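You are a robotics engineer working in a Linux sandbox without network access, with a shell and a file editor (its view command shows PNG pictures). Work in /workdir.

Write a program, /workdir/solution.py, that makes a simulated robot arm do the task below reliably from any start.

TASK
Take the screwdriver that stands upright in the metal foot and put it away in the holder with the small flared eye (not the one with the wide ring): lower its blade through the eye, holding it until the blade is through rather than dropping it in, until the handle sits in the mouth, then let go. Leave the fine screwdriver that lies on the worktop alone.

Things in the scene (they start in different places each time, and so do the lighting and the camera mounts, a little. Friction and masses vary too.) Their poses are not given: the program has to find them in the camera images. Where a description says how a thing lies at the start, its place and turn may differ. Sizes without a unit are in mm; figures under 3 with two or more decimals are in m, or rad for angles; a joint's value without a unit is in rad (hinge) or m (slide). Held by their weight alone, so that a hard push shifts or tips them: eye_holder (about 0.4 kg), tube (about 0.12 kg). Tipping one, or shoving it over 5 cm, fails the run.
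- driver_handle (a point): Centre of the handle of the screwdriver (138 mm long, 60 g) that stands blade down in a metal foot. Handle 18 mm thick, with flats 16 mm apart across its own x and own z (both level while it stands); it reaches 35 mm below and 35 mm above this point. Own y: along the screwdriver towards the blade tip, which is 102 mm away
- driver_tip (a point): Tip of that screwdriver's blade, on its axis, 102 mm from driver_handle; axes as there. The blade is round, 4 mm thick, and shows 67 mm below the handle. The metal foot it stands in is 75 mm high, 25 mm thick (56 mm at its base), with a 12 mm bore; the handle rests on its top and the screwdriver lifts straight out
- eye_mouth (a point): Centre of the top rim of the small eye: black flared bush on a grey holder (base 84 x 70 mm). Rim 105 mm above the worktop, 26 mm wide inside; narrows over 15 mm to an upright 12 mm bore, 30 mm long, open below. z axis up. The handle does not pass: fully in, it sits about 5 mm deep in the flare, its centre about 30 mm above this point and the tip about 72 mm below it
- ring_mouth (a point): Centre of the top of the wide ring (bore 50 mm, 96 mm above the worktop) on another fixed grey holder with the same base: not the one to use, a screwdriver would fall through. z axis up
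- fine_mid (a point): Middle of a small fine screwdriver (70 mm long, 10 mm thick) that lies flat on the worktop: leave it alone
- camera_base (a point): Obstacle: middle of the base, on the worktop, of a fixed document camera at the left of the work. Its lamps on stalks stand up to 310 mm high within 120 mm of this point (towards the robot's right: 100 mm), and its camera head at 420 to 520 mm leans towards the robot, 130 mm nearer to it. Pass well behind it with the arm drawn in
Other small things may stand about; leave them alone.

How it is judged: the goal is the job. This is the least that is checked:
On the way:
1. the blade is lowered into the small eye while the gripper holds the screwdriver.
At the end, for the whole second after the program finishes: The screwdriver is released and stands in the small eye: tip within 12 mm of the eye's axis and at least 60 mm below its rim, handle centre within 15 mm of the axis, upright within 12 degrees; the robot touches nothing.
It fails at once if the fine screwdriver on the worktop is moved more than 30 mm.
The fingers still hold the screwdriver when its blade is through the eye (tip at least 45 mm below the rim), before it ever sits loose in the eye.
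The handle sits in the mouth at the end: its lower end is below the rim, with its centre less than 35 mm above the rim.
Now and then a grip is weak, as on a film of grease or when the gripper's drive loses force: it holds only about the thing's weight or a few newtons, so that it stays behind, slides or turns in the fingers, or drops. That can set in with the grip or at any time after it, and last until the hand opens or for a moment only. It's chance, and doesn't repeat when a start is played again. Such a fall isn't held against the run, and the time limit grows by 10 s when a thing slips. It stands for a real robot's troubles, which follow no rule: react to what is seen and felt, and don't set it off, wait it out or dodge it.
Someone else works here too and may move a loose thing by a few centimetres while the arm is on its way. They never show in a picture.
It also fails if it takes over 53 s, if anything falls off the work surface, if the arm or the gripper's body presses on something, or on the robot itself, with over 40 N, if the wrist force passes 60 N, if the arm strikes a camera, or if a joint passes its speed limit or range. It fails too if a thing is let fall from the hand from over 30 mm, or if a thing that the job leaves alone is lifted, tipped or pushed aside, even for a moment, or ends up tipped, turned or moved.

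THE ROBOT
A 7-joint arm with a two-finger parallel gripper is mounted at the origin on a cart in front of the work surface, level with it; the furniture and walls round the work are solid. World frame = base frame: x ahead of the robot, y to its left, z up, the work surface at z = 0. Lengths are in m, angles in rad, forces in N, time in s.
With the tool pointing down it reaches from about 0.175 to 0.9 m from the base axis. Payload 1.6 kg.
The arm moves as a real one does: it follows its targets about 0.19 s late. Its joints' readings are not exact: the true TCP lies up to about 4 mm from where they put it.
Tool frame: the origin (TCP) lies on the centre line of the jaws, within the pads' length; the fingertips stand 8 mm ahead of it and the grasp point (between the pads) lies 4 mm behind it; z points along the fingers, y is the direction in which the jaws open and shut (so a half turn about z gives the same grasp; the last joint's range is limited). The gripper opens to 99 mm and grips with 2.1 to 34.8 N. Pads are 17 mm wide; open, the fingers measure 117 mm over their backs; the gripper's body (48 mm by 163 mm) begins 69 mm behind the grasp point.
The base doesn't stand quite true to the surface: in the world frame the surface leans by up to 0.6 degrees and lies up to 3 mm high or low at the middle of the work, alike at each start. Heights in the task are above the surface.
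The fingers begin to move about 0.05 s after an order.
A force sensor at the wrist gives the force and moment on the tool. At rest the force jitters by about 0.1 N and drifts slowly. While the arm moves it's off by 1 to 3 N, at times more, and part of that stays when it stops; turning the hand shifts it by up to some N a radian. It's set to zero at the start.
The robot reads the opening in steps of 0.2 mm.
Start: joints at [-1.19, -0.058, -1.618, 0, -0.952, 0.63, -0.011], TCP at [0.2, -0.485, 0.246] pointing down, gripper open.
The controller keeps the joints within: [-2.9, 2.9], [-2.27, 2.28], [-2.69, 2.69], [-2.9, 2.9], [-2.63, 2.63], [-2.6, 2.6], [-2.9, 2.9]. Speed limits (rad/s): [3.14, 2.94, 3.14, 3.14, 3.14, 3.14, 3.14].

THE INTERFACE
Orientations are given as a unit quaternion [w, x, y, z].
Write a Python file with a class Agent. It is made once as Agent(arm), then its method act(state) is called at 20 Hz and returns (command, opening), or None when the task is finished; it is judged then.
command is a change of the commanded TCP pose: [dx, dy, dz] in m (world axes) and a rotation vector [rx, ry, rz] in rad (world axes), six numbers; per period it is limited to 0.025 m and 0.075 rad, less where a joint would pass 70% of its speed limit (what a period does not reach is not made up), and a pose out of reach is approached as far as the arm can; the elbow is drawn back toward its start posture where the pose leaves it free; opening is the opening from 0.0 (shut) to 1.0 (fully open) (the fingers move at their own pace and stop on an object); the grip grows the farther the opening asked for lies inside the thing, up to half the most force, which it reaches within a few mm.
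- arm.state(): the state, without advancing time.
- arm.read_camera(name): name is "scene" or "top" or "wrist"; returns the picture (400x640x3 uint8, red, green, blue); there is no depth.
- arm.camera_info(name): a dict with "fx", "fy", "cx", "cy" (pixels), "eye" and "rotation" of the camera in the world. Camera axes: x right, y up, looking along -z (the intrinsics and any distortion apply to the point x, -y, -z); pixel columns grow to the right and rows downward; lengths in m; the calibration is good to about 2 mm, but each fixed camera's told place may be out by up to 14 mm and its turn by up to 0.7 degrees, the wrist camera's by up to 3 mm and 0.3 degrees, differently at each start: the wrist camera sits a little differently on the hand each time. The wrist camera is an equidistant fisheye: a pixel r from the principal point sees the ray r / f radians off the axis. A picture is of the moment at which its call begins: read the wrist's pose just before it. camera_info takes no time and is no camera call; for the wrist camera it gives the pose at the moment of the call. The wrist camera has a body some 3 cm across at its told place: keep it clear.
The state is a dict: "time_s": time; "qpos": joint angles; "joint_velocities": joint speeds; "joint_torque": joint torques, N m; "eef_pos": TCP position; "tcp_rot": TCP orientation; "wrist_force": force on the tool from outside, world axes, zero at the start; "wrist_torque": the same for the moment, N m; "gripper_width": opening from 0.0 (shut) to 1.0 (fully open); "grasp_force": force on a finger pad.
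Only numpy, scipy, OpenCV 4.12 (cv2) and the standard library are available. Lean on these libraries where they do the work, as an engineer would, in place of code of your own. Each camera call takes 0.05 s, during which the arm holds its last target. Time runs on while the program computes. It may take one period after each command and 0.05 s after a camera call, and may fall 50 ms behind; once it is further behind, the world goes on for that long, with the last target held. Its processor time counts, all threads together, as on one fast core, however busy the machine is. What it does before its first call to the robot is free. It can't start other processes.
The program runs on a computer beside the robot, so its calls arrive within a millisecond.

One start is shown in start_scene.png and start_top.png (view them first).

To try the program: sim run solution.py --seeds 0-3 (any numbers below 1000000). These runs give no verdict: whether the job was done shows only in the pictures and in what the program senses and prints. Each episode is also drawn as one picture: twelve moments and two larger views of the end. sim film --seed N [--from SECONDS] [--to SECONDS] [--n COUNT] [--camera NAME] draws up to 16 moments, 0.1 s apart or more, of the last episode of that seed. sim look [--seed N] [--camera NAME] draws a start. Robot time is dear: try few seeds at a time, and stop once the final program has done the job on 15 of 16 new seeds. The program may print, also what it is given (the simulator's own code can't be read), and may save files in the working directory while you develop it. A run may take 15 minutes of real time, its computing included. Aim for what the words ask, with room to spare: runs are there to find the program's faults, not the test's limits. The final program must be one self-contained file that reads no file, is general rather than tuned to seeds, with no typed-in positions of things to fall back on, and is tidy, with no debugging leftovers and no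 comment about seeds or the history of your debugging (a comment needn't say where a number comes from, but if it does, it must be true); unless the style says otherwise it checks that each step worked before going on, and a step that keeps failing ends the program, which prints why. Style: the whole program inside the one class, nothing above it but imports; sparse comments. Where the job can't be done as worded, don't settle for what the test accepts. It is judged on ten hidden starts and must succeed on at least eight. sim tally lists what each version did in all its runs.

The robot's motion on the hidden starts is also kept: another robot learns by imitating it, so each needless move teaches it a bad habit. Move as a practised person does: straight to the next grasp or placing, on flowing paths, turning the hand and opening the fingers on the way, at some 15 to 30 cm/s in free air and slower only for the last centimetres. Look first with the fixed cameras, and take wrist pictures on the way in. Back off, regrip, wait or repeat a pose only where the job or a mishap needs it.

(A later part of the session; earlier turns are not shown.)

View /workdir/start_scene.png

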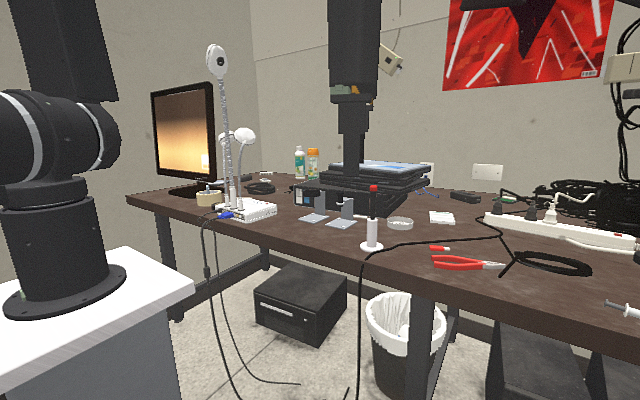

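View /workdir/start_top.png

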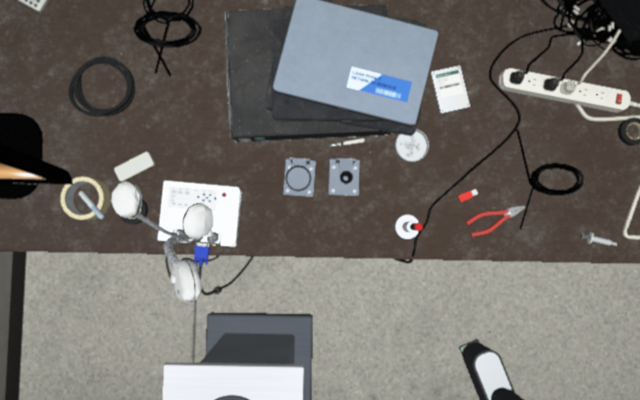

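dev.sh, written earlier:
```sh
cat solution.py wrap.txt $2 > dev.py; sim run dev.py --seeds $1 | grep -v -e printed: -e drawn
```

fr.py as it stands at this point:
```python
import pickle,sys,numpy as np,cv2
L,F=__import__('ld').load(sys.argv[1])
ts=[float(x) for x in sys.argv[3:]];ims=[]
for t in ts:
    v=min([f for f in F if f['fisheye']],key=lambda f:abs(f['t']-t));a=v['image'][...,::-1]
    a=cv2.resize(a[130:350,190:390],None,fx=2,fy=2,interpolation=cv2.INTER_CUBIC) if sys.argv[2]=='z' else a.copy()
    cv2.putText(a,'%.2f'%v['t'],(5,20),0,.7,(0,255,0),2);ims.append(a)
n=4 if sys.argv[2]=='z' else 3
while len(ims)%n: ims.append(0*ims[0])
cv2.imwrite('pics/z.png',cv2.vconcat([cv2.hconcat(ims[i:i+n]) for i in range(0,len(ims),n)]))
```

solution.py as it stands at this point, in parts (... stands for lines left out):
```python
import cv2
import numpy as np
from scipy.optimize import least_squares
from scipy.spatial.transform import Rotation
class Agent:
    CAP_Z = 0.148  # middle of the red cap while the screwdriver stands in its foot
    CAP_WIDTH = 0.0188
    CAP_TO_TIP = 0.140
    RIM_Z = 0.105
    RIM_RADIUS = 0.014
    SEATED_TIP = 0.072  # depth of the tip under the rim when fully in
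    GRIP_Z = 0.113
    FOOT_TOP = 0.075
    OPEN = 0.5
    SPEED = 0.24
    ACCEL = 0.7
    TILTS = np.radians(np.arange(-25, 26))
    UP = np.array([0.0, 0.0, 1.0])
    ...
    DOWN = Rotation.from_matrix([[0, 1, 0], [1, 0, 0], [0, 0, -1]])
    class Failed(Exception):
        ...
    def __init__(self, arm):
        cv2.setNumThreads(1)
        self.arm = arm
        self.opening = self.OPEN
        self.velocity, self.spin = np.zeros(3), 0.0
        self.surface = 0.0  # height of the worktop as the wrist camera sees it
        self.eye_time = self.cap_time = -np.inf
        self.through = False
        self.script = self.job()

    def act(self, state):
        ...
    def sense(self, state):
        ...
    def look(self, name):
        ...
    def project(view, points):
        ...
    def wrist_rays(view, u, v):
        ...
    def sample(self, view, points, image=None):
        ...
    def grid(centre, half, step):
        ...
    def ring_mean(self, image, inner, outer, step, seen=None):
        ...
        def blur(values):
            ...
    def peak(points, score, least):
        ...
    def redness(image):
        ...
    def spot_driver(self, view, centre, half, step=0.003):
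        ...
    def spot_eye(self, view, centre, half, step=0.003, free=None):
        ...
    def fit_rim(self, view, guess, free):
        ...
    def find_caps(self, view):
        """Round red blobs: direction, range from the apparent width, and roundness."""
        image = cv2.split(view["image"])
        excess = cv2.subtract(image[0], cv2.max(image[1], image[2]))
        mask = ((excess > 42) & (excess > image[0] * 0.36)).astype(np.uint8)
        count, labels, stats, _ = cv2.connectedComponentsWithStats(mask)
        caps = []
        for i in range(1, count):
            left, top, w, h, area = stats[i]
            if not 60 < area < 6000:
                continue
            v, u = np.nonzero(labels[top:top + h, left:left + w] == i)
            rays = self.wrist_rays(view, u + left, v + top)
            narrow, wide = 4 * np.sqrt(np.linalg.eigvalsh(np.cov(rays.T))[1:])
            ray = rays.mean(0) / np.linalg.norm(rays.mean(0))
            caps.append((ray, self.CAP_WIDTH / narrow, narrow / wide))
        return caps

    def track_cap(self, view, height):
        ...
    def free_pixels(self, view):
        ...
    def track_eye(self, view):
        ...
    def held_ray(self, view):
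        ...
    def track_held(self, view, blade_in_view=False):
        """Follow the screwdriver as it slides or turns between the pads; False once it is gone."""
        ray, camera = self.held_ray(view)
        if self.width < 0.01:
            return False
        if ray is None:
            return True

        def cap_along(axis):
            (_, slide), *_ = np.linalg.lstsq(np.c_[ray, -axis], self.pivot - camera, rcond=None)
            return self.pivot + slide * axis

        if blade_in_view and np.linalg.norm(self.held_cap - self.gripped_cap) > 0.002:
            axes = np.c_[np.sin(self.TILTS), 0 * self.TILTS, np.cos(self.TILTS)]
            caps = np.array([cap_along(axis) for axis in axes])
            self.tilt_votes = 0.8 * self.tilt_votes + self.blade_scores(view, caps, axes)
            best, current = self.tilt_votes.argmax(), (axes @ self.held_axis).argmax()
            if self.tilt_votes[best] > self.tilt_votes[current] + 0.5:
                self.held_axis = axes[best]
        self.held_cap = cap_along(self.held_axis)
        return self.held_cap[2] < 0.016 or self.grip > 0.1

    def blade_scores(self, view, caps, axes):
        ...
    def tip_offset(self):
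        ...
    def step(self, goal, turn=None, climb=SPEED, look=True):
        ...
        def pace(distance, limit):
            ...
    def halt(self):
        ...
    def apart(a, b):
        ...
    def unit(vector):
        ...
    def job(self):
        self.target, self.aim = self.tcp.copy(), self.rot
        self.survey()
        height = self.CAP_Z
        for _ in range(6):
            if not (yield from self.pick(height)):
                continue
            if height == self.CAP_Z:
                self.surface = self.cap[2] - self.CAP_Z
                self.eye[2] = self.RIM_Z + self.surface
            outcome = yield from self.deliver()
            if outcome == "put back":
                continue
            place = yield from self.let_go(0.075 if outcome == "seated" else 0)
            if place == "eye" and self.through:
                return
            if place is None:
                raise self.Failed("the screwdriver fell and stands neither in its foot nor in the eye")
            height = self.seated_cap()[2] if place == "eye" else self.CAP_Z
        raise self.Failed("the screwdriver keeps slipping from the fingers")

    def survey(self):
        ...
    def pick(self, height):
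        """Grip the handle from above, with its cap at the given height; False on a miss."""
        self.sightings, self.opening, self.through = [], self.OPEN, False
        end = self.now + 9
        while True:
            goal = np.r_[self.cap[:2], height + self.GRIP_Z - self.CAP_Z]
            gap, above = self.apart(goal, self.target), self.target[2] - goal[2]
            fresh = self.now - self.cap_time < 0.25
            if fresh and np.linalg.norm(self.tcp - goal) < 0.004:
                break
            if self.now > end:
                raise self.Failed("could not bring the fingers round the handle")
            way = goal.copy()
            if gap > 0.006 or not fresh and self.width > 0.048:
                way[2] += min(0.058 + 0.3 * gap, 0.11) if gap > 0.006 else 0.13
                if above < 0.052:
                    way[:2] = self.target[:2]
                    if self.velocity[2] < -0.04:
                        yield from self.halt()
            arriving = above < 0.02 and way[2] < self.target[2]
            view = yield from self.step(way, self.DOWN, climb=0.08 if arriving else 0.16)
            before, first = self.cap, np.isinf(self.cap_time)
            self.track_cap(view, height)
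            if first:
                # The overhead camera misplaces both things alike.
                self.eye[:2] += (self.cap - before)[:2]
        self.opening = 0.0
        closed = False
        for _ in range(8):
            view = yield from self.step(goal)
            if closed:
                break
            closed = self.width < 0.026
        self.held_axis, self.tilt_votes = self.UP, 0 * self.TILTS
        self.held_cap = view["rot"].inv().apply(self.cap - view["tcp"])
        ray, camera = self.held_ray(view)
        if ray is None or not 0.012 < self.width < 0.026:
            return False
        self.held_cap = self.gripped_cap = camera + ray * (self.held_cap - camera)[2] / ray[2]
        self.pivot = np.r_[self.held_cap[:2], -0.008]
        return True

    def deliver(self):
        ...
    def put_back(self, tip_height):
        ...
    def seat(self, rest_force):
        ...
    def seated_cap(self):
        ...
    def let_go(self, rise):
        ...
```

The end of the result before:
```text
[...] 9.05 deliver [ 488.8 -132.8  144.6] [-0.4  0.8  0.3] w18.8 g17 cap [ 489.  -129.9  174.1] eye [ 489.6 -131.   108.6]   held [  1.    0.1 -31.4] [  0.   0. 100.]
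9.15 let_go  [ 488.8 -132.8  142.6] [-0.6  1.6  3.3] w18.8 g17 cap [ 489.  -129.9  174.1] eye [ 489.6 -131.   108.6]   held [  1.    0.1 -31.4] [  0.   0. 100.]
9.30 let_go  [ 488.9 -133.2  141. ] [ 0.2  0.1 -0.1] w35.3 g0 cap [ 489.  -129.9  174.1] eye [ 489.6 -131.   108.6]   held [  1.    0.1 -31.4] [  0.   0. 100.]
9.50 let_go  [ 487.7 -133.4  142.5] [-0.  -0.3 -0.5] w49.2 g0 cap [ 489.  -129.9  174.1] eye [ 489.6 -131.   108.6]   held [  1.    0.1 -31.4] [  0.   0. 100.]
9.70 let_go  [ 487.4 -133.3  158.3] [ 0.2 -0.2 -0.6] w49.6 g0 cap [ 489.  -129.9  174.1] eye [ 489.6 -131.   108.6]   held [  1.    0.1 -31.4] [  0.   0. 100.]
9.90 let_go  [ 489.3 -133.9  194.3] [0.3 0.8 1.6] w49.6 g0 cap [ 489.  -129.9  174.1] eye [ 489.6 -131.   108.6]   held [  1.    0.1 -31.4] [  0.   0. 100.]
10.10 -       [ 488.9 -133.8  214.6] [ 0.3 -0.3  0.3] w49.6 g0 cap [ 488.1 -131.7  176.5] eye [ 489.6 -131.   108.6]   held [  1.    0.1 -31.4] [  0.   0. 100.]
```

```bash
cd /workdir; python3 - <<'E'
s=open('solution.py').read()
def rep(a,b):
    global s
    assert a in s,a
    s=s.replace(a,b)
rep('''        if blade_in_view and np.linalg.norm(self.held_cap - self.gripped_cap) > 0.002:
''','''        self.may_lean = self.may_lean or np.linalg.norm(self.held_cap - self.gripped_cap) > 0.002
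        if blade_in_view and self.may_lean:
''')
rep('''        self.held_axis, self.tilt_votes = self.UP, 0 * self.TILTS
''','''        self.held_axis, self.tilt_votes, self.may_lean = self.UP, 0 * self.TILTS, height > self.CAP_Z
''')
rep('''            if not (yield from self.pick(height)):
                continue
''','''            if not (yield from self.pick(height)):
                print("Missed the handle; trying again.")
                continue
''')
rep('''            if outcome == "put back":
''','''            if outcome == "put back":
                print("Weak grip; gripping again.")
''')
rep('''self.through:
                return
''','''self.through:
                print("Done: the screwdriver stands in the small eye.")
                return
''')
rep('''            height = self.seated_cap()[2] if''','''            print(f"The screwdriver slipped into the {place}; picking it up again.")
            height = self.seated_cap()[2] if''')
rep("        self.through = False\n","        self.through = False  # the blade passed the eye while the fingers held it\n")
rep('"""Round red blobs: direction','"""Red blobs: direction')
open('solution.py','w').write(s)
E
cat solution.py; awk 'length>115' solution.py
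```

```text
import cv2
import numpy as np
from scipy.optimize import least_squares
from scipy.spatial.transform import Rotation


class Agent:
    CAP_Z = 0.148  # middle of the red cap while the screwdriver stands in its foot
    CAP_WIDTH = 0.0188
    CAP_TO_TIP = 0.140
    RIM_Z = 0.105
    RIM_RADIUS = 0.014
    SEATED_TIP = 0.072  # depth of the tip under the rim when fully in
    GRIP_Z = 0.113
    FOOT_TOP = 0.075
    OPEN = 0.5
    SPEED = 0.24
    ACCEL = 0.7
    TILTS = np.radians(np.arange(-25, 26))
    UP = np.array([0.0, 0.0, 1.0])
    # Fingers down, camera and narrow side of the hand turned away from the document camera.
    DOWN = Rotation.from_matrix([[0, 1, 0], [1, 0, 0], [0, 0, -1]])

    class Failed(Exception):
        pass

    def __init__(self, arm):
        cv2.setNumThreads(1)
        self.arm = arm
        self.opening = self.OPEN
        self.velocity, self.spin = np.zeros(3), 0.0
        self.surface = 0.0  # height of the worktop as the wrist camera sees it
        self.eye_time = self.cap_time = -np.inf
        self.through = False  # the blade passed the eye while the fingers held it
        self.script = self.job()

    def act(self, state):
        self.sense(state)
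        try:
            return next(self.script, None)
        except self.Failed as why:
            print("Stopped:", why)
            return None

    def sense(self, state):
        self.now = state["time_s"]
        self.tcp = np.array(state["eef_pos"])
        self.rot = Rotation.from_quat(state["tcp_rot"], scalar_first=True)
        self.width = state["gripper_width"] * 0.099
        self.force = np.array(state["wrist_force"])
        self.grip = state["grasp_force"]

    # Camera geometry

    def look(self, name):
        self.sense(self.arm.state())
        view = dict(self.arm.camera_info(name), fisheye=name == "wrist", tcp=self.tcp, rot=self.rot)
        view["axes"] = Rotation.from_quat(view["rotation"], scalar_first=True).as_matrix()
        view["image"] = self.arm.read_camera(name)
        self.sense(self.arm.state())
        return view

    @staticmethod
    def project(view, points):
        x, y, z = np.moveaxis((points - view["eye"]) @ view["axes"] * [1, -1, -1], -1, 0)
        r = np.hypot(x, y) + 1e-12
        k = np.arctan2(r, z) / r if view["fisheye"] else 1 / z
        return np.stack([view["cx"] + view["fx"] * x * k, view["cy"] + view["fy"] * y * k], -1)

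    @staticmethod
    def wrist_rays(view, u, v):
        x, y = (u - view["cx"]) / view["fx"], (v - view["cy"]) / view["fy"]
        r = np.hypot(x, y)
        k = np.sinc(r / np.pi)
        return np.stack([x * k, -y * k, -np.cos(r)], -1) @ view["axes"].T

    def sample(self, view, points, image=None):
        pixels = self.project(view, points).astype(np.float32)
        image = view["image"] if image is None else image
        return cv2.remap(image, pixels, None, cv2.INTER_LINEAR).astype(np.float32)

    @staticmethod
    def grid(centre, half, step):
        ticks = np.arange(-round(half / step), round(half / step) + 1) * step
        x, y = np.meshgrid(ticks + centre[0], ticks + centre[1], indexing="ij")
        return np.stack([x, y, 0 * x], -1)

    def ring_mean(self, image, inner, outer, step, seen=None):
        r = np.linalg.norm(self.grid([0, 0], outer, step), axis=-1)
        kernel = ((r >= inner) & (r <= outer)).astype(np.float32)
        kernel /= kernel.sum()

        def blur(values):
            return cv2.filter2D(values.astype(np.float32), -1, kernel, borderType=cv2.BORDER_CONSTANT)

        return blur(image) if seen is None else blur(image * seen) / np.maximum(blur(seen), 0.3)

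    @staticmethod
    def peak(points, score, least):
        best = np.unravel_index(score.argmax(), score.shape)
        return points[best] if score[best] > least else None

    @staticmethod
    def redness(image):
        r, g, b = np.moveaxis(image.astype(np.float32), -1, 0)
        return (r - np.maximum(g, b)) / (r + 40)

    # Finding things

    def spot_driver(self, view, centre, half, step=0.003):
        """A red cap straight above a white disc."""
        points = self.grid(centre, half, step)
        white = self.sample(view, points + 0.005 * self.UP).min(-1) / 255
        red = np.clip(2 * self.redness(self.sample(view, points + self.CAP_Z * self.UP)), 0, 1)
        disc = self.ring_mean(white, 0.016, 0.026, step) - self.ring_mean(white, 0.032, 0.04, step)
        score = self.ring_mean(red, 0, 0.007, step) * disc
        return self.peak(points + self.CAP_Z * self.UP, score, 0.18)

    def spot_eye(self, view, centre, half, step=0.003, free=None):
        """A small black annulus straight above a grey plate."""
        points = self.grid(centre, half, step)
        floor = self.sample(view, points + 0.004 * self.UP)
        grey = (floor[..., 2] > 0.92 * floor[..., 0]) & (floor.min(-1) > 64)
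        rim = points + (self.RIM_Z + self.surface) * self.UP
        level = rim - 0.003 * self.UP
        light = self.sample(view, level).max(-1)
        seen = None if free is None else self.sample(view, level, free) > 0.5
        lit = self.ring_mean(light, 0.018, 0.024, step, seen)
        dark = 1 - self.ring_mean(light, 0.007, 0.012, step, seen) / (lit + 1)
        if free is not None:
            dark *= self.ring_mean(seen, 0.007, 0.012, step) > 0.3
            seen = self.sample(view, points, free) > 0.5
        plate = self.ring_mean(grey, 0.018, 0.036, step, seen) - self.ring_mean(grey, 0.058, 0.07, step)
        score = np.clip(dark, 0, 1) * np.clip(plate, 0, 1)
        return self.peak(rim, score, 0.25)

    def fit_rim(self, view, guess, free):
        """Circle through the outline of the rim, leaving out the side where its stem shows."""
        away = guess - view["eye"]
        angles = np.arctan2(away[1], away[0]) + np.radians(np.arange(-140, 141, 5))
        spokes = np.stack([np.cos(angles), np.sin(angles), 0 * angles], -1)
        centre = guess.copy()
        for reach in (0.007, 0.0035):
            radii = self.RIM_RADIUS + np.arange(-reach, reach, 0.00025)
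            points = centre + spokes[:, None] * radii[:, None]
            light = self.sample(view, points).max(-1)
            rise = cv2.GaussianBlur(light[:, 8:] - light[:, :-8], (5, 1), 0)
            edges = points[np.arange(len(angles)), rise.argmax(1) + 4]
            visible = self.sample(view, centre + spokes[None] * self.RIM_RADIUS, free)[0] > 0.5
            good = visible & (rise.max(1) > 12)
            if good.sum() < 20:
                return None
            fit = least_squares(
                lambda c: np.linalg.norm(edges[good, :2] - c, axis=1) - self.RIM_RADIUS,
                centre[:2], loss="cauchy", f_scale=0.0008, x_scale=0.001, max_nfev=12)
            centre[:2] = fit.x
        on_circle = (abs(fit.fun) < 0.0011).sum()
        return centre if on_circle >= max(20, 0.72 * visible.sum()) else None

    def find_caps(self, view):
        """Red blobs: direction, range from the apparent width, and roundness."""
        image = cv2.split(view["image"])
        excess = cv2.subtract(image[0], cv2.max(image[1], image[2]))
        mask = ((excess > 42) & (excess > image[0] * 0.36)).astype(np.uint8)
        count, labels, stats, _ = cv2.connectedComponentsWithStats(mask)
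        caps = []
        for i in range(1, count):
            left, top, w, h, area = stats[i]
            if not 60 < area < 6000:
                continue
            v, u = np.nonzero(labels[top:top + h, left:left + w] == i)
            rays = self.wrist_rays(view, u + left, v + top)
            narrow, wide = 4 * np.sqrt(np.linalg.eigvalsh(np.cov(rays.T))[1:])
            ray = rays.mean(0) / np.linalg.norm(rays.mean(0))
            caps.append((ray, self.CAP_WIDTH / narrow, narrow / wide))
        return caps

    def track_cap(self, view, height):
        """Refine self.cap, the cap of the standing screwdriver, from a wrist picture."""
        for ray, distance, roundness in self.find_caps(view):
            seen = view["eye"] + ray * distance
            level = view["eye"] + ray * (height - view["eye"][2]) / ray[2]
            if (roundness < 0.83 or abs(seen[2] - height) > 0.004 + 0.06 * distance
                    or np.linalg.norm(level - self.cap) > 0.09):
                continue
            if np.linalg.norm(np.cross(self.cap - view["eye"], ray)) > 0.003 + 0.015 * distance:
                self.sightings = []
            self.sightings.append((seen, ray, distance))
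            weight = np.diag([1, 1, 1 / 0.003 ** 2])
            moment = weight @ np.r_[level[:2], height]
            for point, d, far in self.sightings[-12:]:
                along = np.outer(d, d)
                w = (np.eye(3) - along) / (0.03 * far ** 2) ** 2 + along / (0.35 * far ** 2) ** 2
                weight, moment = weight + w, moment + w @ point
            self.cap, self.cap_time = np.linalg.solve(weight, moment), self.now
            return

    def free_pixels(self, view):
        """Mask of the wrist picture that neither the hand nor the screwdriver covers."""
        free = np.ones(view["image"].shape[:2], np.uint8)
        box = np.stack(np.meshgrid([-1, 1], [-1, 1], [-1, 1]), -1).reshape(-1, 3)
        cap, axis = self.held_cap, self.held_axis
        parts = [
            box * [0.013, self.width / 2 + 0.013, 0.04] + [0, 0, -0.029],
            box * [0.028, 0.085, 0.008] + [0, 0, -0.07],
            np.r_[cap + box * [0.01, 0.01, 0.006], cap + 0.072 * axis + box * [0.008, 0.009, 0.001]],
            np.r_[cap + box * 0.0025, cap + self.CAP_TO_TIP * axis + box * 0.0025],
        ]
        for part in parts:
            pixels = self.project(view, view["tcp"] + view["rot"].apply(part))
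            cv2.fillConvexPoly(free, cv2.convexHull(np.int32(pixels.round())), 0)
        return free

    def track_eye(self, view):
        free = self.free_pixels(view)
        rough = self.spot_eye(view, self.eye, 0.08, 0.002, free)
        fine = None if rough is None else self.fit_rim(view, rough, free)
        if fine is not None:
            near = np.linalg.norm(fine - self.eye) < 0.002
            self.eye, self.eye_time = (self.eye + fine) / 2 if near else fine, self.now

    def held_ray(self, view):
        """Direction of the held cap from the camera, and the camera's place, in the tool frame."""
        back = view["rot"].inv()
        camera = back.apply(view["eye"] - view["tcp"])
        expected = self.unit(self.held_cap - camera)
        rays = [back.apply(ray) for ray, distance, _ in self.find_caps(view) if distance < 0.3]
        rays = [ray for ray in rays if ray @ expected > 0.96]
        return max(rays, key=lambda ray: ray @ expected, default=None), camera

    def track_held(self, view, blade_in_view=False):
        """Follow the screwdriver as it slides or turns between the pads; False once it is gone."""
        ray, camera = self.held_ray(view)
        if self.width < 0.01:
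            return False
        if ray is None:
            return True

        def cap_along(axis):
            (_, slide), *_ = np.linalg.lstsq(np.c_[ray, -axis], self.pivot - camera, rcond=None)
            return self.pivot + slide * axis

        self.may_lean = self.may_lean or np.linalg.norm(self.held_cap - self.gripped_cap) > 0.002
        if blade_in_view and self.may_lean:
            axes = np.c_[np.sin(self.TILTS), 0 * self.TILTS, np.cos(self.TILTS)]
            caps = np.array([cap_along(axis) for axis in axes])
            self.tilt_votes = 0.8 * self.tilt_votes + self.blade_scores(view, caps, axes)
            best, current = self.tilt_votes.argmax(), (axes @ self.held_axis).argmax()
            if self.tilt_votes[best] > self.tilt_votes[current] + 0.5:
                self.held_axis = axes[best]
        self.held_cap = cap_along(self.held_axis)
        return self.held_cap[2] < 0.016 or self.grip > 0.1

    def blade_scores(self, view, caps, axes):
        """For each pose in the hand, how well a thin ridge follows the blade and stops at its tip."""
        along = self.CAP_TO_TIP + np.r_[np.arange(-0.05, -0.003, 0.002), np.arange(0.004, 0.02, 0.002)]
        line = (caps[:, None] + axes[:, None] * along[:, None]) @ view["rot"].as_matrix().T + view["tcp"]
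        on_blade, scores = along < self.CAP_TO_TIP, []
        for shift in (-0.001, 0, 0.001):
            left, middle, right = (self.sample(view, line + view["rot"].apply([0, shift + y, 0]))
                                   for y in (-0.0045, 0, 0.0045))
            ridge = np.maximum(middle - np.maximum(left, right), np.minimum(left, right) - middle).max(-1)
            ridge = np.clip(ridge / 35, 0, 1)
            scores.append(ridge[:, on_blade].mean(1) - 0.5 * ridge[:, ~on_blade].mean(1))
        return np.max(scores, 0)

    def tip_offset(self):
        return self.aim.apply(self.held_cap + self.CAP_TO_TIP * self.held_axis)

    # Motion

    def step(self, goal, turn=None, climb=SPEED, look=True):
        """One period towards the goal with limited acceleration; returns a wrist picture."""
        dt = 0.1 if look else 0.05
        gap = goal - self.target

        def pace(distance, limit):
            brake = 0.8 * self.ACCEL
            return min(limit, np.sqrt((brake * dt / 2) ** 2 + 2 * brake * distance) - brake * dt / 2,
                       distance / dt)

        flat = np.linalg.norm(gap[:2])
        wish = np.r_[gap[:2] / (flat + 1e-9) * pace(flat, self.SPEED),
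                     np.sign(gap[2]) * pace(abs(gap[2]), climb)]
        wish *= min(1, self.SPEED / (np.linalg.norm(wish) + 1e-9))
        for part in (slice(0, 2), slice(2, 3)):
            change = wish[part] - self.velocity[part]
            self.velocity[part] += change * min(1, self.ACCEL * dt / (np.linalg.norm(change) + 1e-9))
        self.velocity *= min(1, self.SPEED / (np.linalg.norm(self.velocity) + 1e-9))
        self.target = self.target + self.velocity * dt
        left = np.zeros(3) if turn is None else (turn * self.aim.inv()).as_rotvec()
        angle = np.linalg.norm(left)
        self.spin = min(0.07 / dt, self.spin + 2 * dt, np.sqrt(2 * angle), angle / dt)
        twist = left / (angle + 1e-9) * self.spin * dt
        self.aim = Rotation.from_rotvec(twist) * self.aim
        yield np.r_[self.velocity * dt, twist], self.opening
        return self.look("wrist") if look else None

    def halt(self):
        """Take back the part of the command that the arm has not yet followed."""
        back = self.tcp - self.target
        back *= min(1, 0.024 / (np.linalg.norm(back) + 1e-9))
        self.target, self.velocity = self.target + back, np.zeros(3)
        yield np.r_[back, 0, 0, 0], self.opening

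    @staticmethod
    def apart(a, b):
        return np.linalg.norm((a - b)[:2])

    @staticmethod
    def unit(vector):
        return vector / np.linalg.norm(vector)

    # The job

    def job(self):
        self.target, self.aim = self.tcp.copy(), self.rot
        self.survey()
        height = self.CAP_Z
        for _ in range(6):
            if not (yield from self.pick(height)):
                print("Missed the handle; trying again.")
                continue
            if height == self.CAP_Z:
                self.surface = self.cap[2] - self.CAP_Z
                self.eye[2] = self.RIM_Z + self.surface
            outcome = yield from self.deliver()
            if outcome == "put back":
                print("Weak grip; gripping again.")
                continue
            place = yield from self.let_go(0.075 if outcome == "seated" else 0)
            if place == "eye" and self.through:
                print("Done: the screwdriver stands in the small eye.")
                return
            if place is None:
                raise self.Failed("the screwdriver fell and stands neither in its foot nor in the eye")
            print(f"The screwdriver slipped into the {place}; picking it up again.")
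            height = self.seated_cap()[2] if place == "eye" else self.CAP_Z
        raise self.Failed("the screwdriver keeps slipping from the fingers")

    def survey(self):
        for _ in range(3):
            top = self.look("top")
            middle = top["eye"] - top["axes"][:, 2] * top["eye"][2] / top["axes"][2, 2]
            self.cap = self.spot_driver(top, middle, 0.39)
            self.eye = self.spot_eye(top, middle, 0.39)
            if self.cap is not None and self.eye is not None:
                return
        raise self.Failed("the screwdriver or the small eye is not in the overhead picture")

    def pick(self, height):
        """Grip the handle from above, with its cap at the given height; False on a miss."""
        self.sightings, self.opening, self.through = [], self.OPEN, False
        end = self.now + 9
        while True:
            goal = np.r_[self.cap[:2], height + self.GRIP_Z - self.CAP_Z]
            gap, above = self.apart(goal, self.target), self.target[2] - goal[2]
            fresh = self.now - self.cap_time < 0.25
            if fresh and np.linalg.norm(self.tcp - goal) < 0.004:
                break
            if self.now > end:
                raise self.Failed("could not bring the fingers round the handle")
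            way = goal.copy()
            if gap > 0.006 or not fresh and self.width > 0.048:
                way[2] += min(0.058 + 0.3 * gap, 0.11) if gap > 0.006 else 0.13
                if above < 0.052:
                    way[:2] = self.target[:2]
                    if self.velocity[2] < -0.04:
                        yield from self.halt()
            arriving = above < 0.02 and way[2] < self.target[2]
            view = yield from self.step(way, self.DOWN, climb=0.08 if arriving else 0.16)
            before, first = self.cap, np.isinf(self.cap_time)
            self.track_cap(view, height)
            if first:
                # The overhead camera misplaces both things alike.
                self.eye[:2] += (self.cap - before)[:2]
        self.opening = 0.0
        closed = False
        for _ in range(8):
            view = yield from self.step(goal)
            if closed:
                break
            closed = self.width < 0.026
        self.held_axis, self.tilt_votes, self.may_lean = self.UP, 0 * self.TILTS, height > self.CAP_Z
        self.held_cap = view["rot"].inv().apply(self.cap - view["tcp"])
        ray, camera = self.held_ray(view)
        if ray is None or not 0.012 < self.width < 0.026:
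            return False
        self.held_cap = self.gripped_cap = camera + ray * (self.held_cap - camera)[2] / ray[2]
        self.pivot = np.r_[self.held_cap[:2], -0.008]
        return True

    def deliver(self):
        """Lift, carry and thread in one movement, watching the eye and the grip all the way."""
        start = self.target.copy()
        stood = start[2] + self.tip_offset()[2]
        forces, threaded, must_rise, waiting = [], False, True, 0
        end = self.now + 14
        while self.now < end:
            offset = self.tip_offset()
            tip = self.target + offset
            height, depth = tip[2] - self.eye[2], self.eye[2] - self.tcp[2] - offset[2]
            miss, at_start = self.apart(tip, self.eye), self.apart(self.target, start) < 0.002
            fresh = self.now - self.eye_time < 0.25
            weak = self.grip < 8 or self.held_cap[2] - self.gripped_cap[2] > 0.006
            if weak and must_rise and at_start and self.tcp[2] + offset[2] < stood + 0.035:
                yield from self.put_back(stood)
                return "put back"
            must_rise = must_rise and height < 0.01
            threaded = not must_rise and miss < 0.005 and (threaded or fresh and depth > 0.03)
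            self.through = threaded and (self.through or depth > 0.047 and self.grip > 0.1)
            if self.through and height < 0.008 - self.SEATED_TIP:
                yield from self.seat(np.median(forces) if forces else self.force[2])
                return "seated"
            lowering = threaded or not must_rise and fresh and miss < (0.01 if height > 0.015 else 0.005)
            goal, climb = self.eye - offset, self.SPEED
            if lowering:
                goal[2] -= self.SEATED_TIP - 0.005
                climb = 0.16 if height > 0.04 else 0.07 if height > -0.01 else 0.1
            else:
                # From higher up, the handle no longer hides an eye that was moved behind it.
                waiting = 0 if fresh else waiting + (miss < 0.004)
                goal[2] += 0.028 if waiting < 4 else 0.1
                if self.velocity[2] < -0.04 and height < 0.02:
                    yield from self.halt()
                leaving_foot = self.apart(self.target, start) < 0.02 < miss
                if tip[2] < (self.FOOT_TOP + 0.015 if leaving_foot else self.eye[2] + 0.01):
                    goal[:2] = self.target[:2]
            upright = Rotation.align_vectors(-self.UP, self.DOWN.apply(self.held_axis))[0] * self.DOWN
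            view = yield from self.step(goal, upright, climb)
            if not self.track_held(view, depth < 0):
                return "lost"
            self.track_eye(view)
            forces = forces + [self.force[2]] if lowering else []
            must_rise = must_rise or lowering and self.force[2] - np.median(forces) > 5
        raise self.Failed("could not get the blade into the eye")

    def put_back(self, tip_height):
        """Stand a slipping screwdriver back where it was, ready for a new grip."""
        yield from self.halt()
        for _ in range(15):
            goal = np.r_[self.target[:2], tip_height + 0.002 - self.tip_offset()[2]]
            if self.tcp[2] < goal[2] + 0.003 and self.target[2] < goal[2] + 0.003:
                break
            if not self.track_held((yield from self.step(goal, climb=0.08))):
                break
        self.opening = self.OPEN
        for _ in range(2):
            yield from self.step(self.target)

    def seat(self, rest_force):
        """Lower the last millimetres until the mouth bears the handle."""
        goal = self.eye - self.tip_offset() - (self.SEATED_TIP + 0.008) * self.UP
        while self.target[2] > goal[2] + 1e-4:
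            if self.force[2] - rest_force > (3 if self.tcp[2] < goal[2] + 0.016 else 7):
                return
            yield from self.step(goal, climb=0.02, look=False)

    def seated_cap(self):
        return self.eye + (self.CAP_TO_TIP - self.SEATED_TIP) * self.UP

    def let_go(self, rise):
        """Open, withdraw, and report where the screwdriver stands: "eye", "foot" or None."""
        self.opening = self.OPEN
        yield from self.halt()
        for _ in range(2):
            yield from self.step(self.target)
        goal = self.target + rise * self.UP
        places = {"eye": self.seated_cap(), "foot": self.cap}
        for _ in range(18):
            view = yield from self.step(goal)
            if np.linalg.norm(self.tcp - goal) > 0.008:
                continue
            for name, place in places.items():
                self.cap, self.sightings = place, []
                self.track_cap(view, place[2])
                if self.sightings and self.apart(self.cap, place) < 0.02:
                    return name
        return None
```

```bash
cd /workdir; rm -rf d/* old; sim run solution.py --seeds 100-107 | grep -v printed:
```

```text
seed 100: ran (8.65 s, 0.05 s of it while the program computed)
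  peaks (forces smoothed over 0.04 s; joint_speed as a share of its limit): {'wrist_N': 4.63, 'joint_speed': 0.35}
    Done: the screwdriver stands in the small eye.
seed 101: ran (9.56 s, 0.06 s of it while the program computed)
  peaks (forces smoothed over 0.04 s; joint_speed as a share of its limit): {'wrist_N': 6.15, 'joint_speed': 0.35}
    Done: the screwdriver stands in the small eye.
seed 102: ran (8.36 s, 0.06 s of it while the program computed)
  peaks (forces smoothed over 0.04 s; joint_speed as a share of its limit): {'wrist_N': 5.06, 'joint_speed': 0.35}; upsets: ['eye_holder was moved 26 mm at 1.4 s']
    Done: the screwdriver stands in the small eye.
seed 103: ran (7.85 s, 0.05 s of it while the program computed)
  peaks (forces smoothed over 0.04 s; joint_speed as a share of its limit): {'wrist_N': 5.59, 'joint_speed': 0.35}; upsets: ['eye_holder was moved 18 mm at 1.4 s']
    Done: the screwdriver stands in the small eye.
seed 104: ran (8.15 s, 0.05 s of it while the program computed)
  peaks (forces smoothed over 0.04 s; joint_speed as a share of its limit): {'wrist_N': 2.24, 'joint_speed': 0.35}
    Done: the screwdriver stands in the small eye.
seed 105: ran (8.25 s)
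  peaks (forces smoothed over 0.04 s; joint_speed as a share of its limit): {'wrist_N': 7.55, 'joint_speed': 0.34}; upsets: ['eye_holder was moved 29 mm at 1.9 s']
    Done: the screwdriver stands in the small eye.
seed 106: ran (7.77 s, 0.07 s of it while the program computed)
  peaks (forces smoothed over 0.04 s; joint_speed as a share of its limit): {'wrist_N': 6.66, 'joint_speed': 0.35}
    Done: the screwdriver stands in the small eye.
seed 107: ran (9.62 s, 0.07 s of it while the program computed)
  peaks (forces smoothed over 0.04 s; joint_speed as a share of its limit): {'wrist_N': 6.39, 'joint_speed': 0.35}
    Done: the screwdriver stands in the small eye.
seed 100 drawn, picture: /workdir/pics/film_43_100.png
seed 101 drawn, picture: /workdir/pics/film_43_101.png
seed 102 drawn, picture: /workdir/pics/film_43_102.png
seed 103 drawn, picture: /workdir/pics/film_43_103.png
seed 104 drawn, picture: /workdir/pics/film_43_104.png
seed 105 drawn, picture: /workdir/pics/film_43_105.png
seed 106 drawn, picture: /workdir/pics/film_43_106.png
seed 107 drawn, picture: /workdir/pics/film_43_107.png
8 run
```

```bash
cd /workdir; sim run solution.py --seeds 108-115 | grep -v -e printed: -e drawn; python3 -c "
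import cv2,glob
im=[cv2.imread(glob.glob(f'pics/film_*_{s}.png')[0]) for s in range(100,116)]
t=[cv2.putText(cv2.resize(a[820:1000,190:370],None,fx=2,fy=2,interpolation=cv2.INTER_CUBIC),str(100+i),(5,20),0,.7,(0,255,0),2) for i,a in enumerate(im)]
cv2.imwrite('pics/z.png',cv2.vconcat([cv2.hconcat(t[i:i+4]) for i in range(0,16,4)]))"
```

View /workdir/pics/z.png

```text
seed 108: ran (9.3 s)
  peaks (forces smoothed over 0.04 s; joint_speed as a share of its limit): {'wrist_N': 6.33, 'joint_speed': 0.35}; upsets: ['eye_holder was moved 27 mm at 5.1 s']
    Done: the screwdriver stands in the small eye.
seed 109: ran (8.1 s)
  peaks (forces smoothed over 0.04 s; joint_speed as a share of its limit): {'wrist_N': 6.59, 'joint_speed': 0.35}
    Done: the screwdriver stands in the small eye.
seed 110: ran (8.16 s, 0.06 s of it while the program computed)
  peaks (forces smoothed over 0.04 s; joint_speed as a share of its limit): {'wrist_N': 3.65, 'joint_speed': 0.35}
    Done: the screwdriver stands in the small eye.
seed 111: ran (8.7 s, 0.05 s of it while the program computed)
  peaks (forces smoothed over 0.04 s; joint_speed as a share of its limit): {'wrist_N': 4.11, 'joint_speed': 0.35}
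    Done: the screwdriver stands in the small eye.
seed 112: ran (8.05 s, 0.05 s of it while the program computed)
  peaks (forces smoothed over 0.04 s; joint_speed as a share of its limit): {'wrist_N': 4.65, 'joint_speed': 0.35}
    Done: the screwdriver stands in the small eye.
seed 113: ran (8.05 s, 0.05 s of it while the program computed)
  peaks (forces smoothed over 0.04 s; joint_speed as a share of its limit): {'wrist_N': 5.3, 'joint_speed': 0.35}
    Done: the screwdriver stands in the small eye.
seed 114: ran (8.16 s, 0.06 s of it while the program computed)
  peaks (forces smoothed over 0.04 s; joint_speed as a share of its limit): {'wrist_N': 7.4, 'joint_speed': 0.34}
    Done: the screwdriver stands in the small eye.
seed 115: ran (7.95 s, 0.05 s of it while the program computed)
  peaks (forces smoothed over 0.04 s; joint_speed as a share of its limit): {'wrist_N': 6.48, 'joint_speed': 0.35}
    Done: the screwdriver stands in the small eye.
8 run
```

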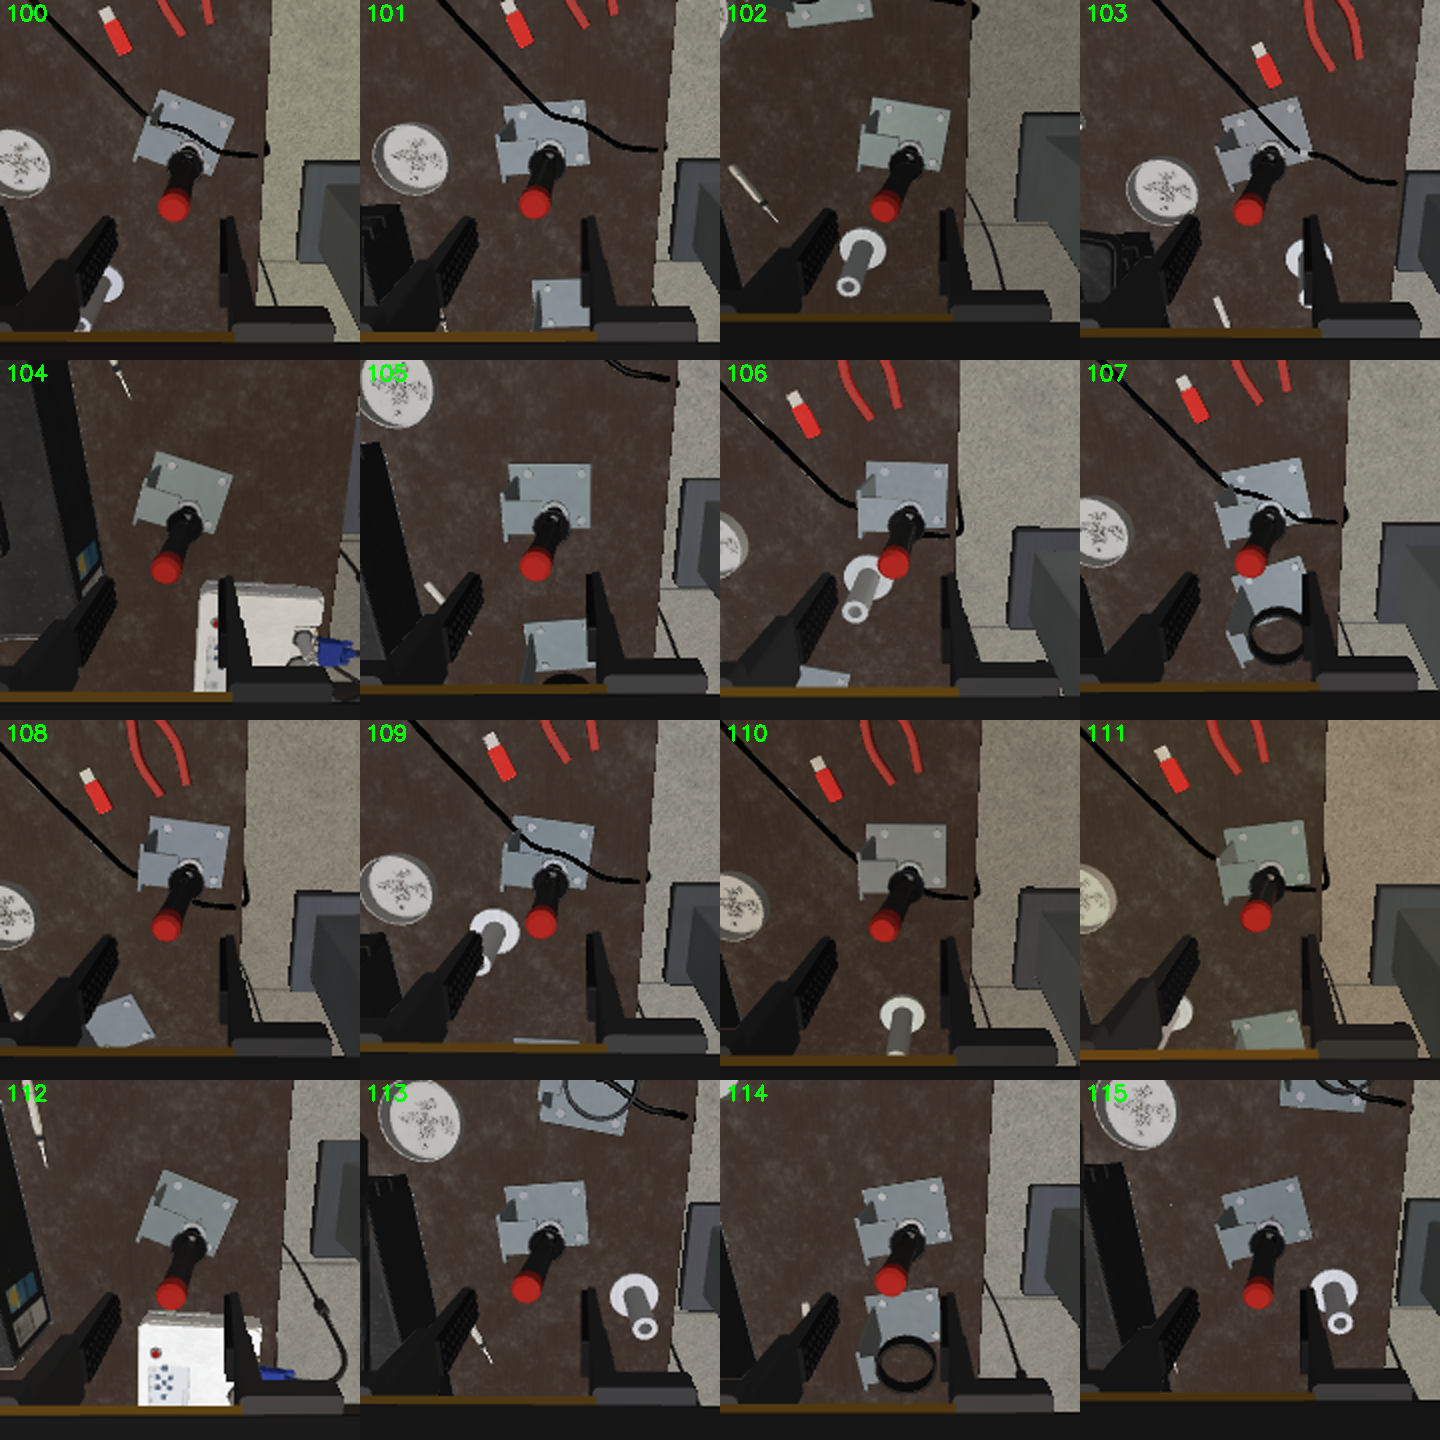

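```bash
cd /workdir; sim tally | tail -40; cp pics/film_*_107.png pics/y.png; rm -rf d tops __pycache__ det.py dev.py dev.sh fr.py i.txt inj.txt ld.py probe*.py show.py t?.py wrap.txt; ls
```

View /workdir/pics/y.png

```text
versions 1-2: 4 runs
version 3, dev.py: 3 runs, on seeds 2-4; peak wrist force 14 N, highest fall 68 mm, largest shift of a thing to be left alone 0 mm
version 4, dev.py: 10 runs, on seeds 5-14; peak wrist force 61 N, highest fall 1 mm, largest shift of a thing to be left alone 0 mm
version 5, dev.py: 1 runs, on seeds 12; peak wrist force 2 N, highest fall 0 mm, largest shift of a thing to be left alone 0 mm
version 6, dev.py: 10 runs, on seeds 2,12,15-22; peak wrist force 8 N, highest fall 1 mm, largest shift of a thing to be left alone 0 mm
version 7, dev.py: 1 runs, on seeds 23; peak wrist force 10 N, highest fall 0 mm, largest shift of a thing to be left alone 0 mm
version 8, dev.py: 1 runs, on seeds 24; peak wrist force 6 N, highest fall 57 mm, largest shift of a thing to be left alone 1 mm
version 9, dev.py: 1 runs, on seeds 25; peak wrist force 2 N, highest fall 22 mm, largest shift of a thing to be left alone 0 mm
version 10, dev.py: 1 runs, on seeds 26; peak wrist force 6 N, highest fall 1 mm, largest shift of a thing to be left alone 0 mm
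version 11, dev.py: 1 runs, on seeds 27; peak wrist force 2 N, highest fall 39 mm, largest shift of a thing to be left alone 0 mm
version 12, dev.py: 1 runs, on seeds 28; peak wrist force 4 N, highest fall 0 mm, largest shift of a thing to be left alone 0 mm
version 13, dev.py: 1 runs, on seeds 29; peak wrist force 6 N, highest fall 48 mm, largest shift of a thing to be left alone 0 mm
version 14, solution.py as it stands: 16 runs, on seeds 100-115; peak wrist force 8 N, highest fall 1 mm, largest shift of a thing to be left alone 1 mm
pics
solution.py
start_scene.png
start_top.png
```

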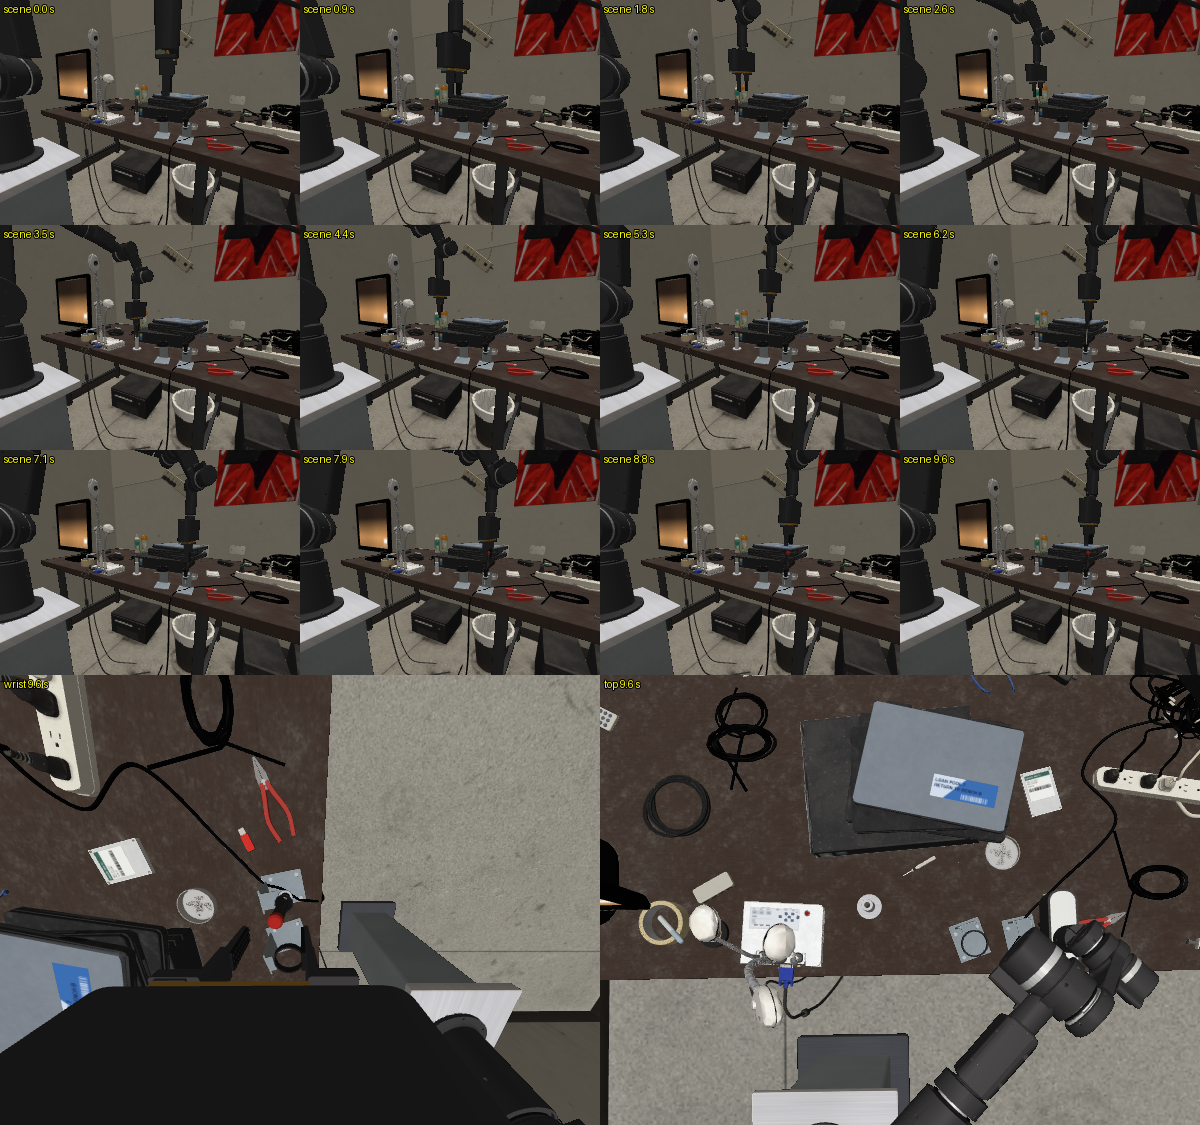

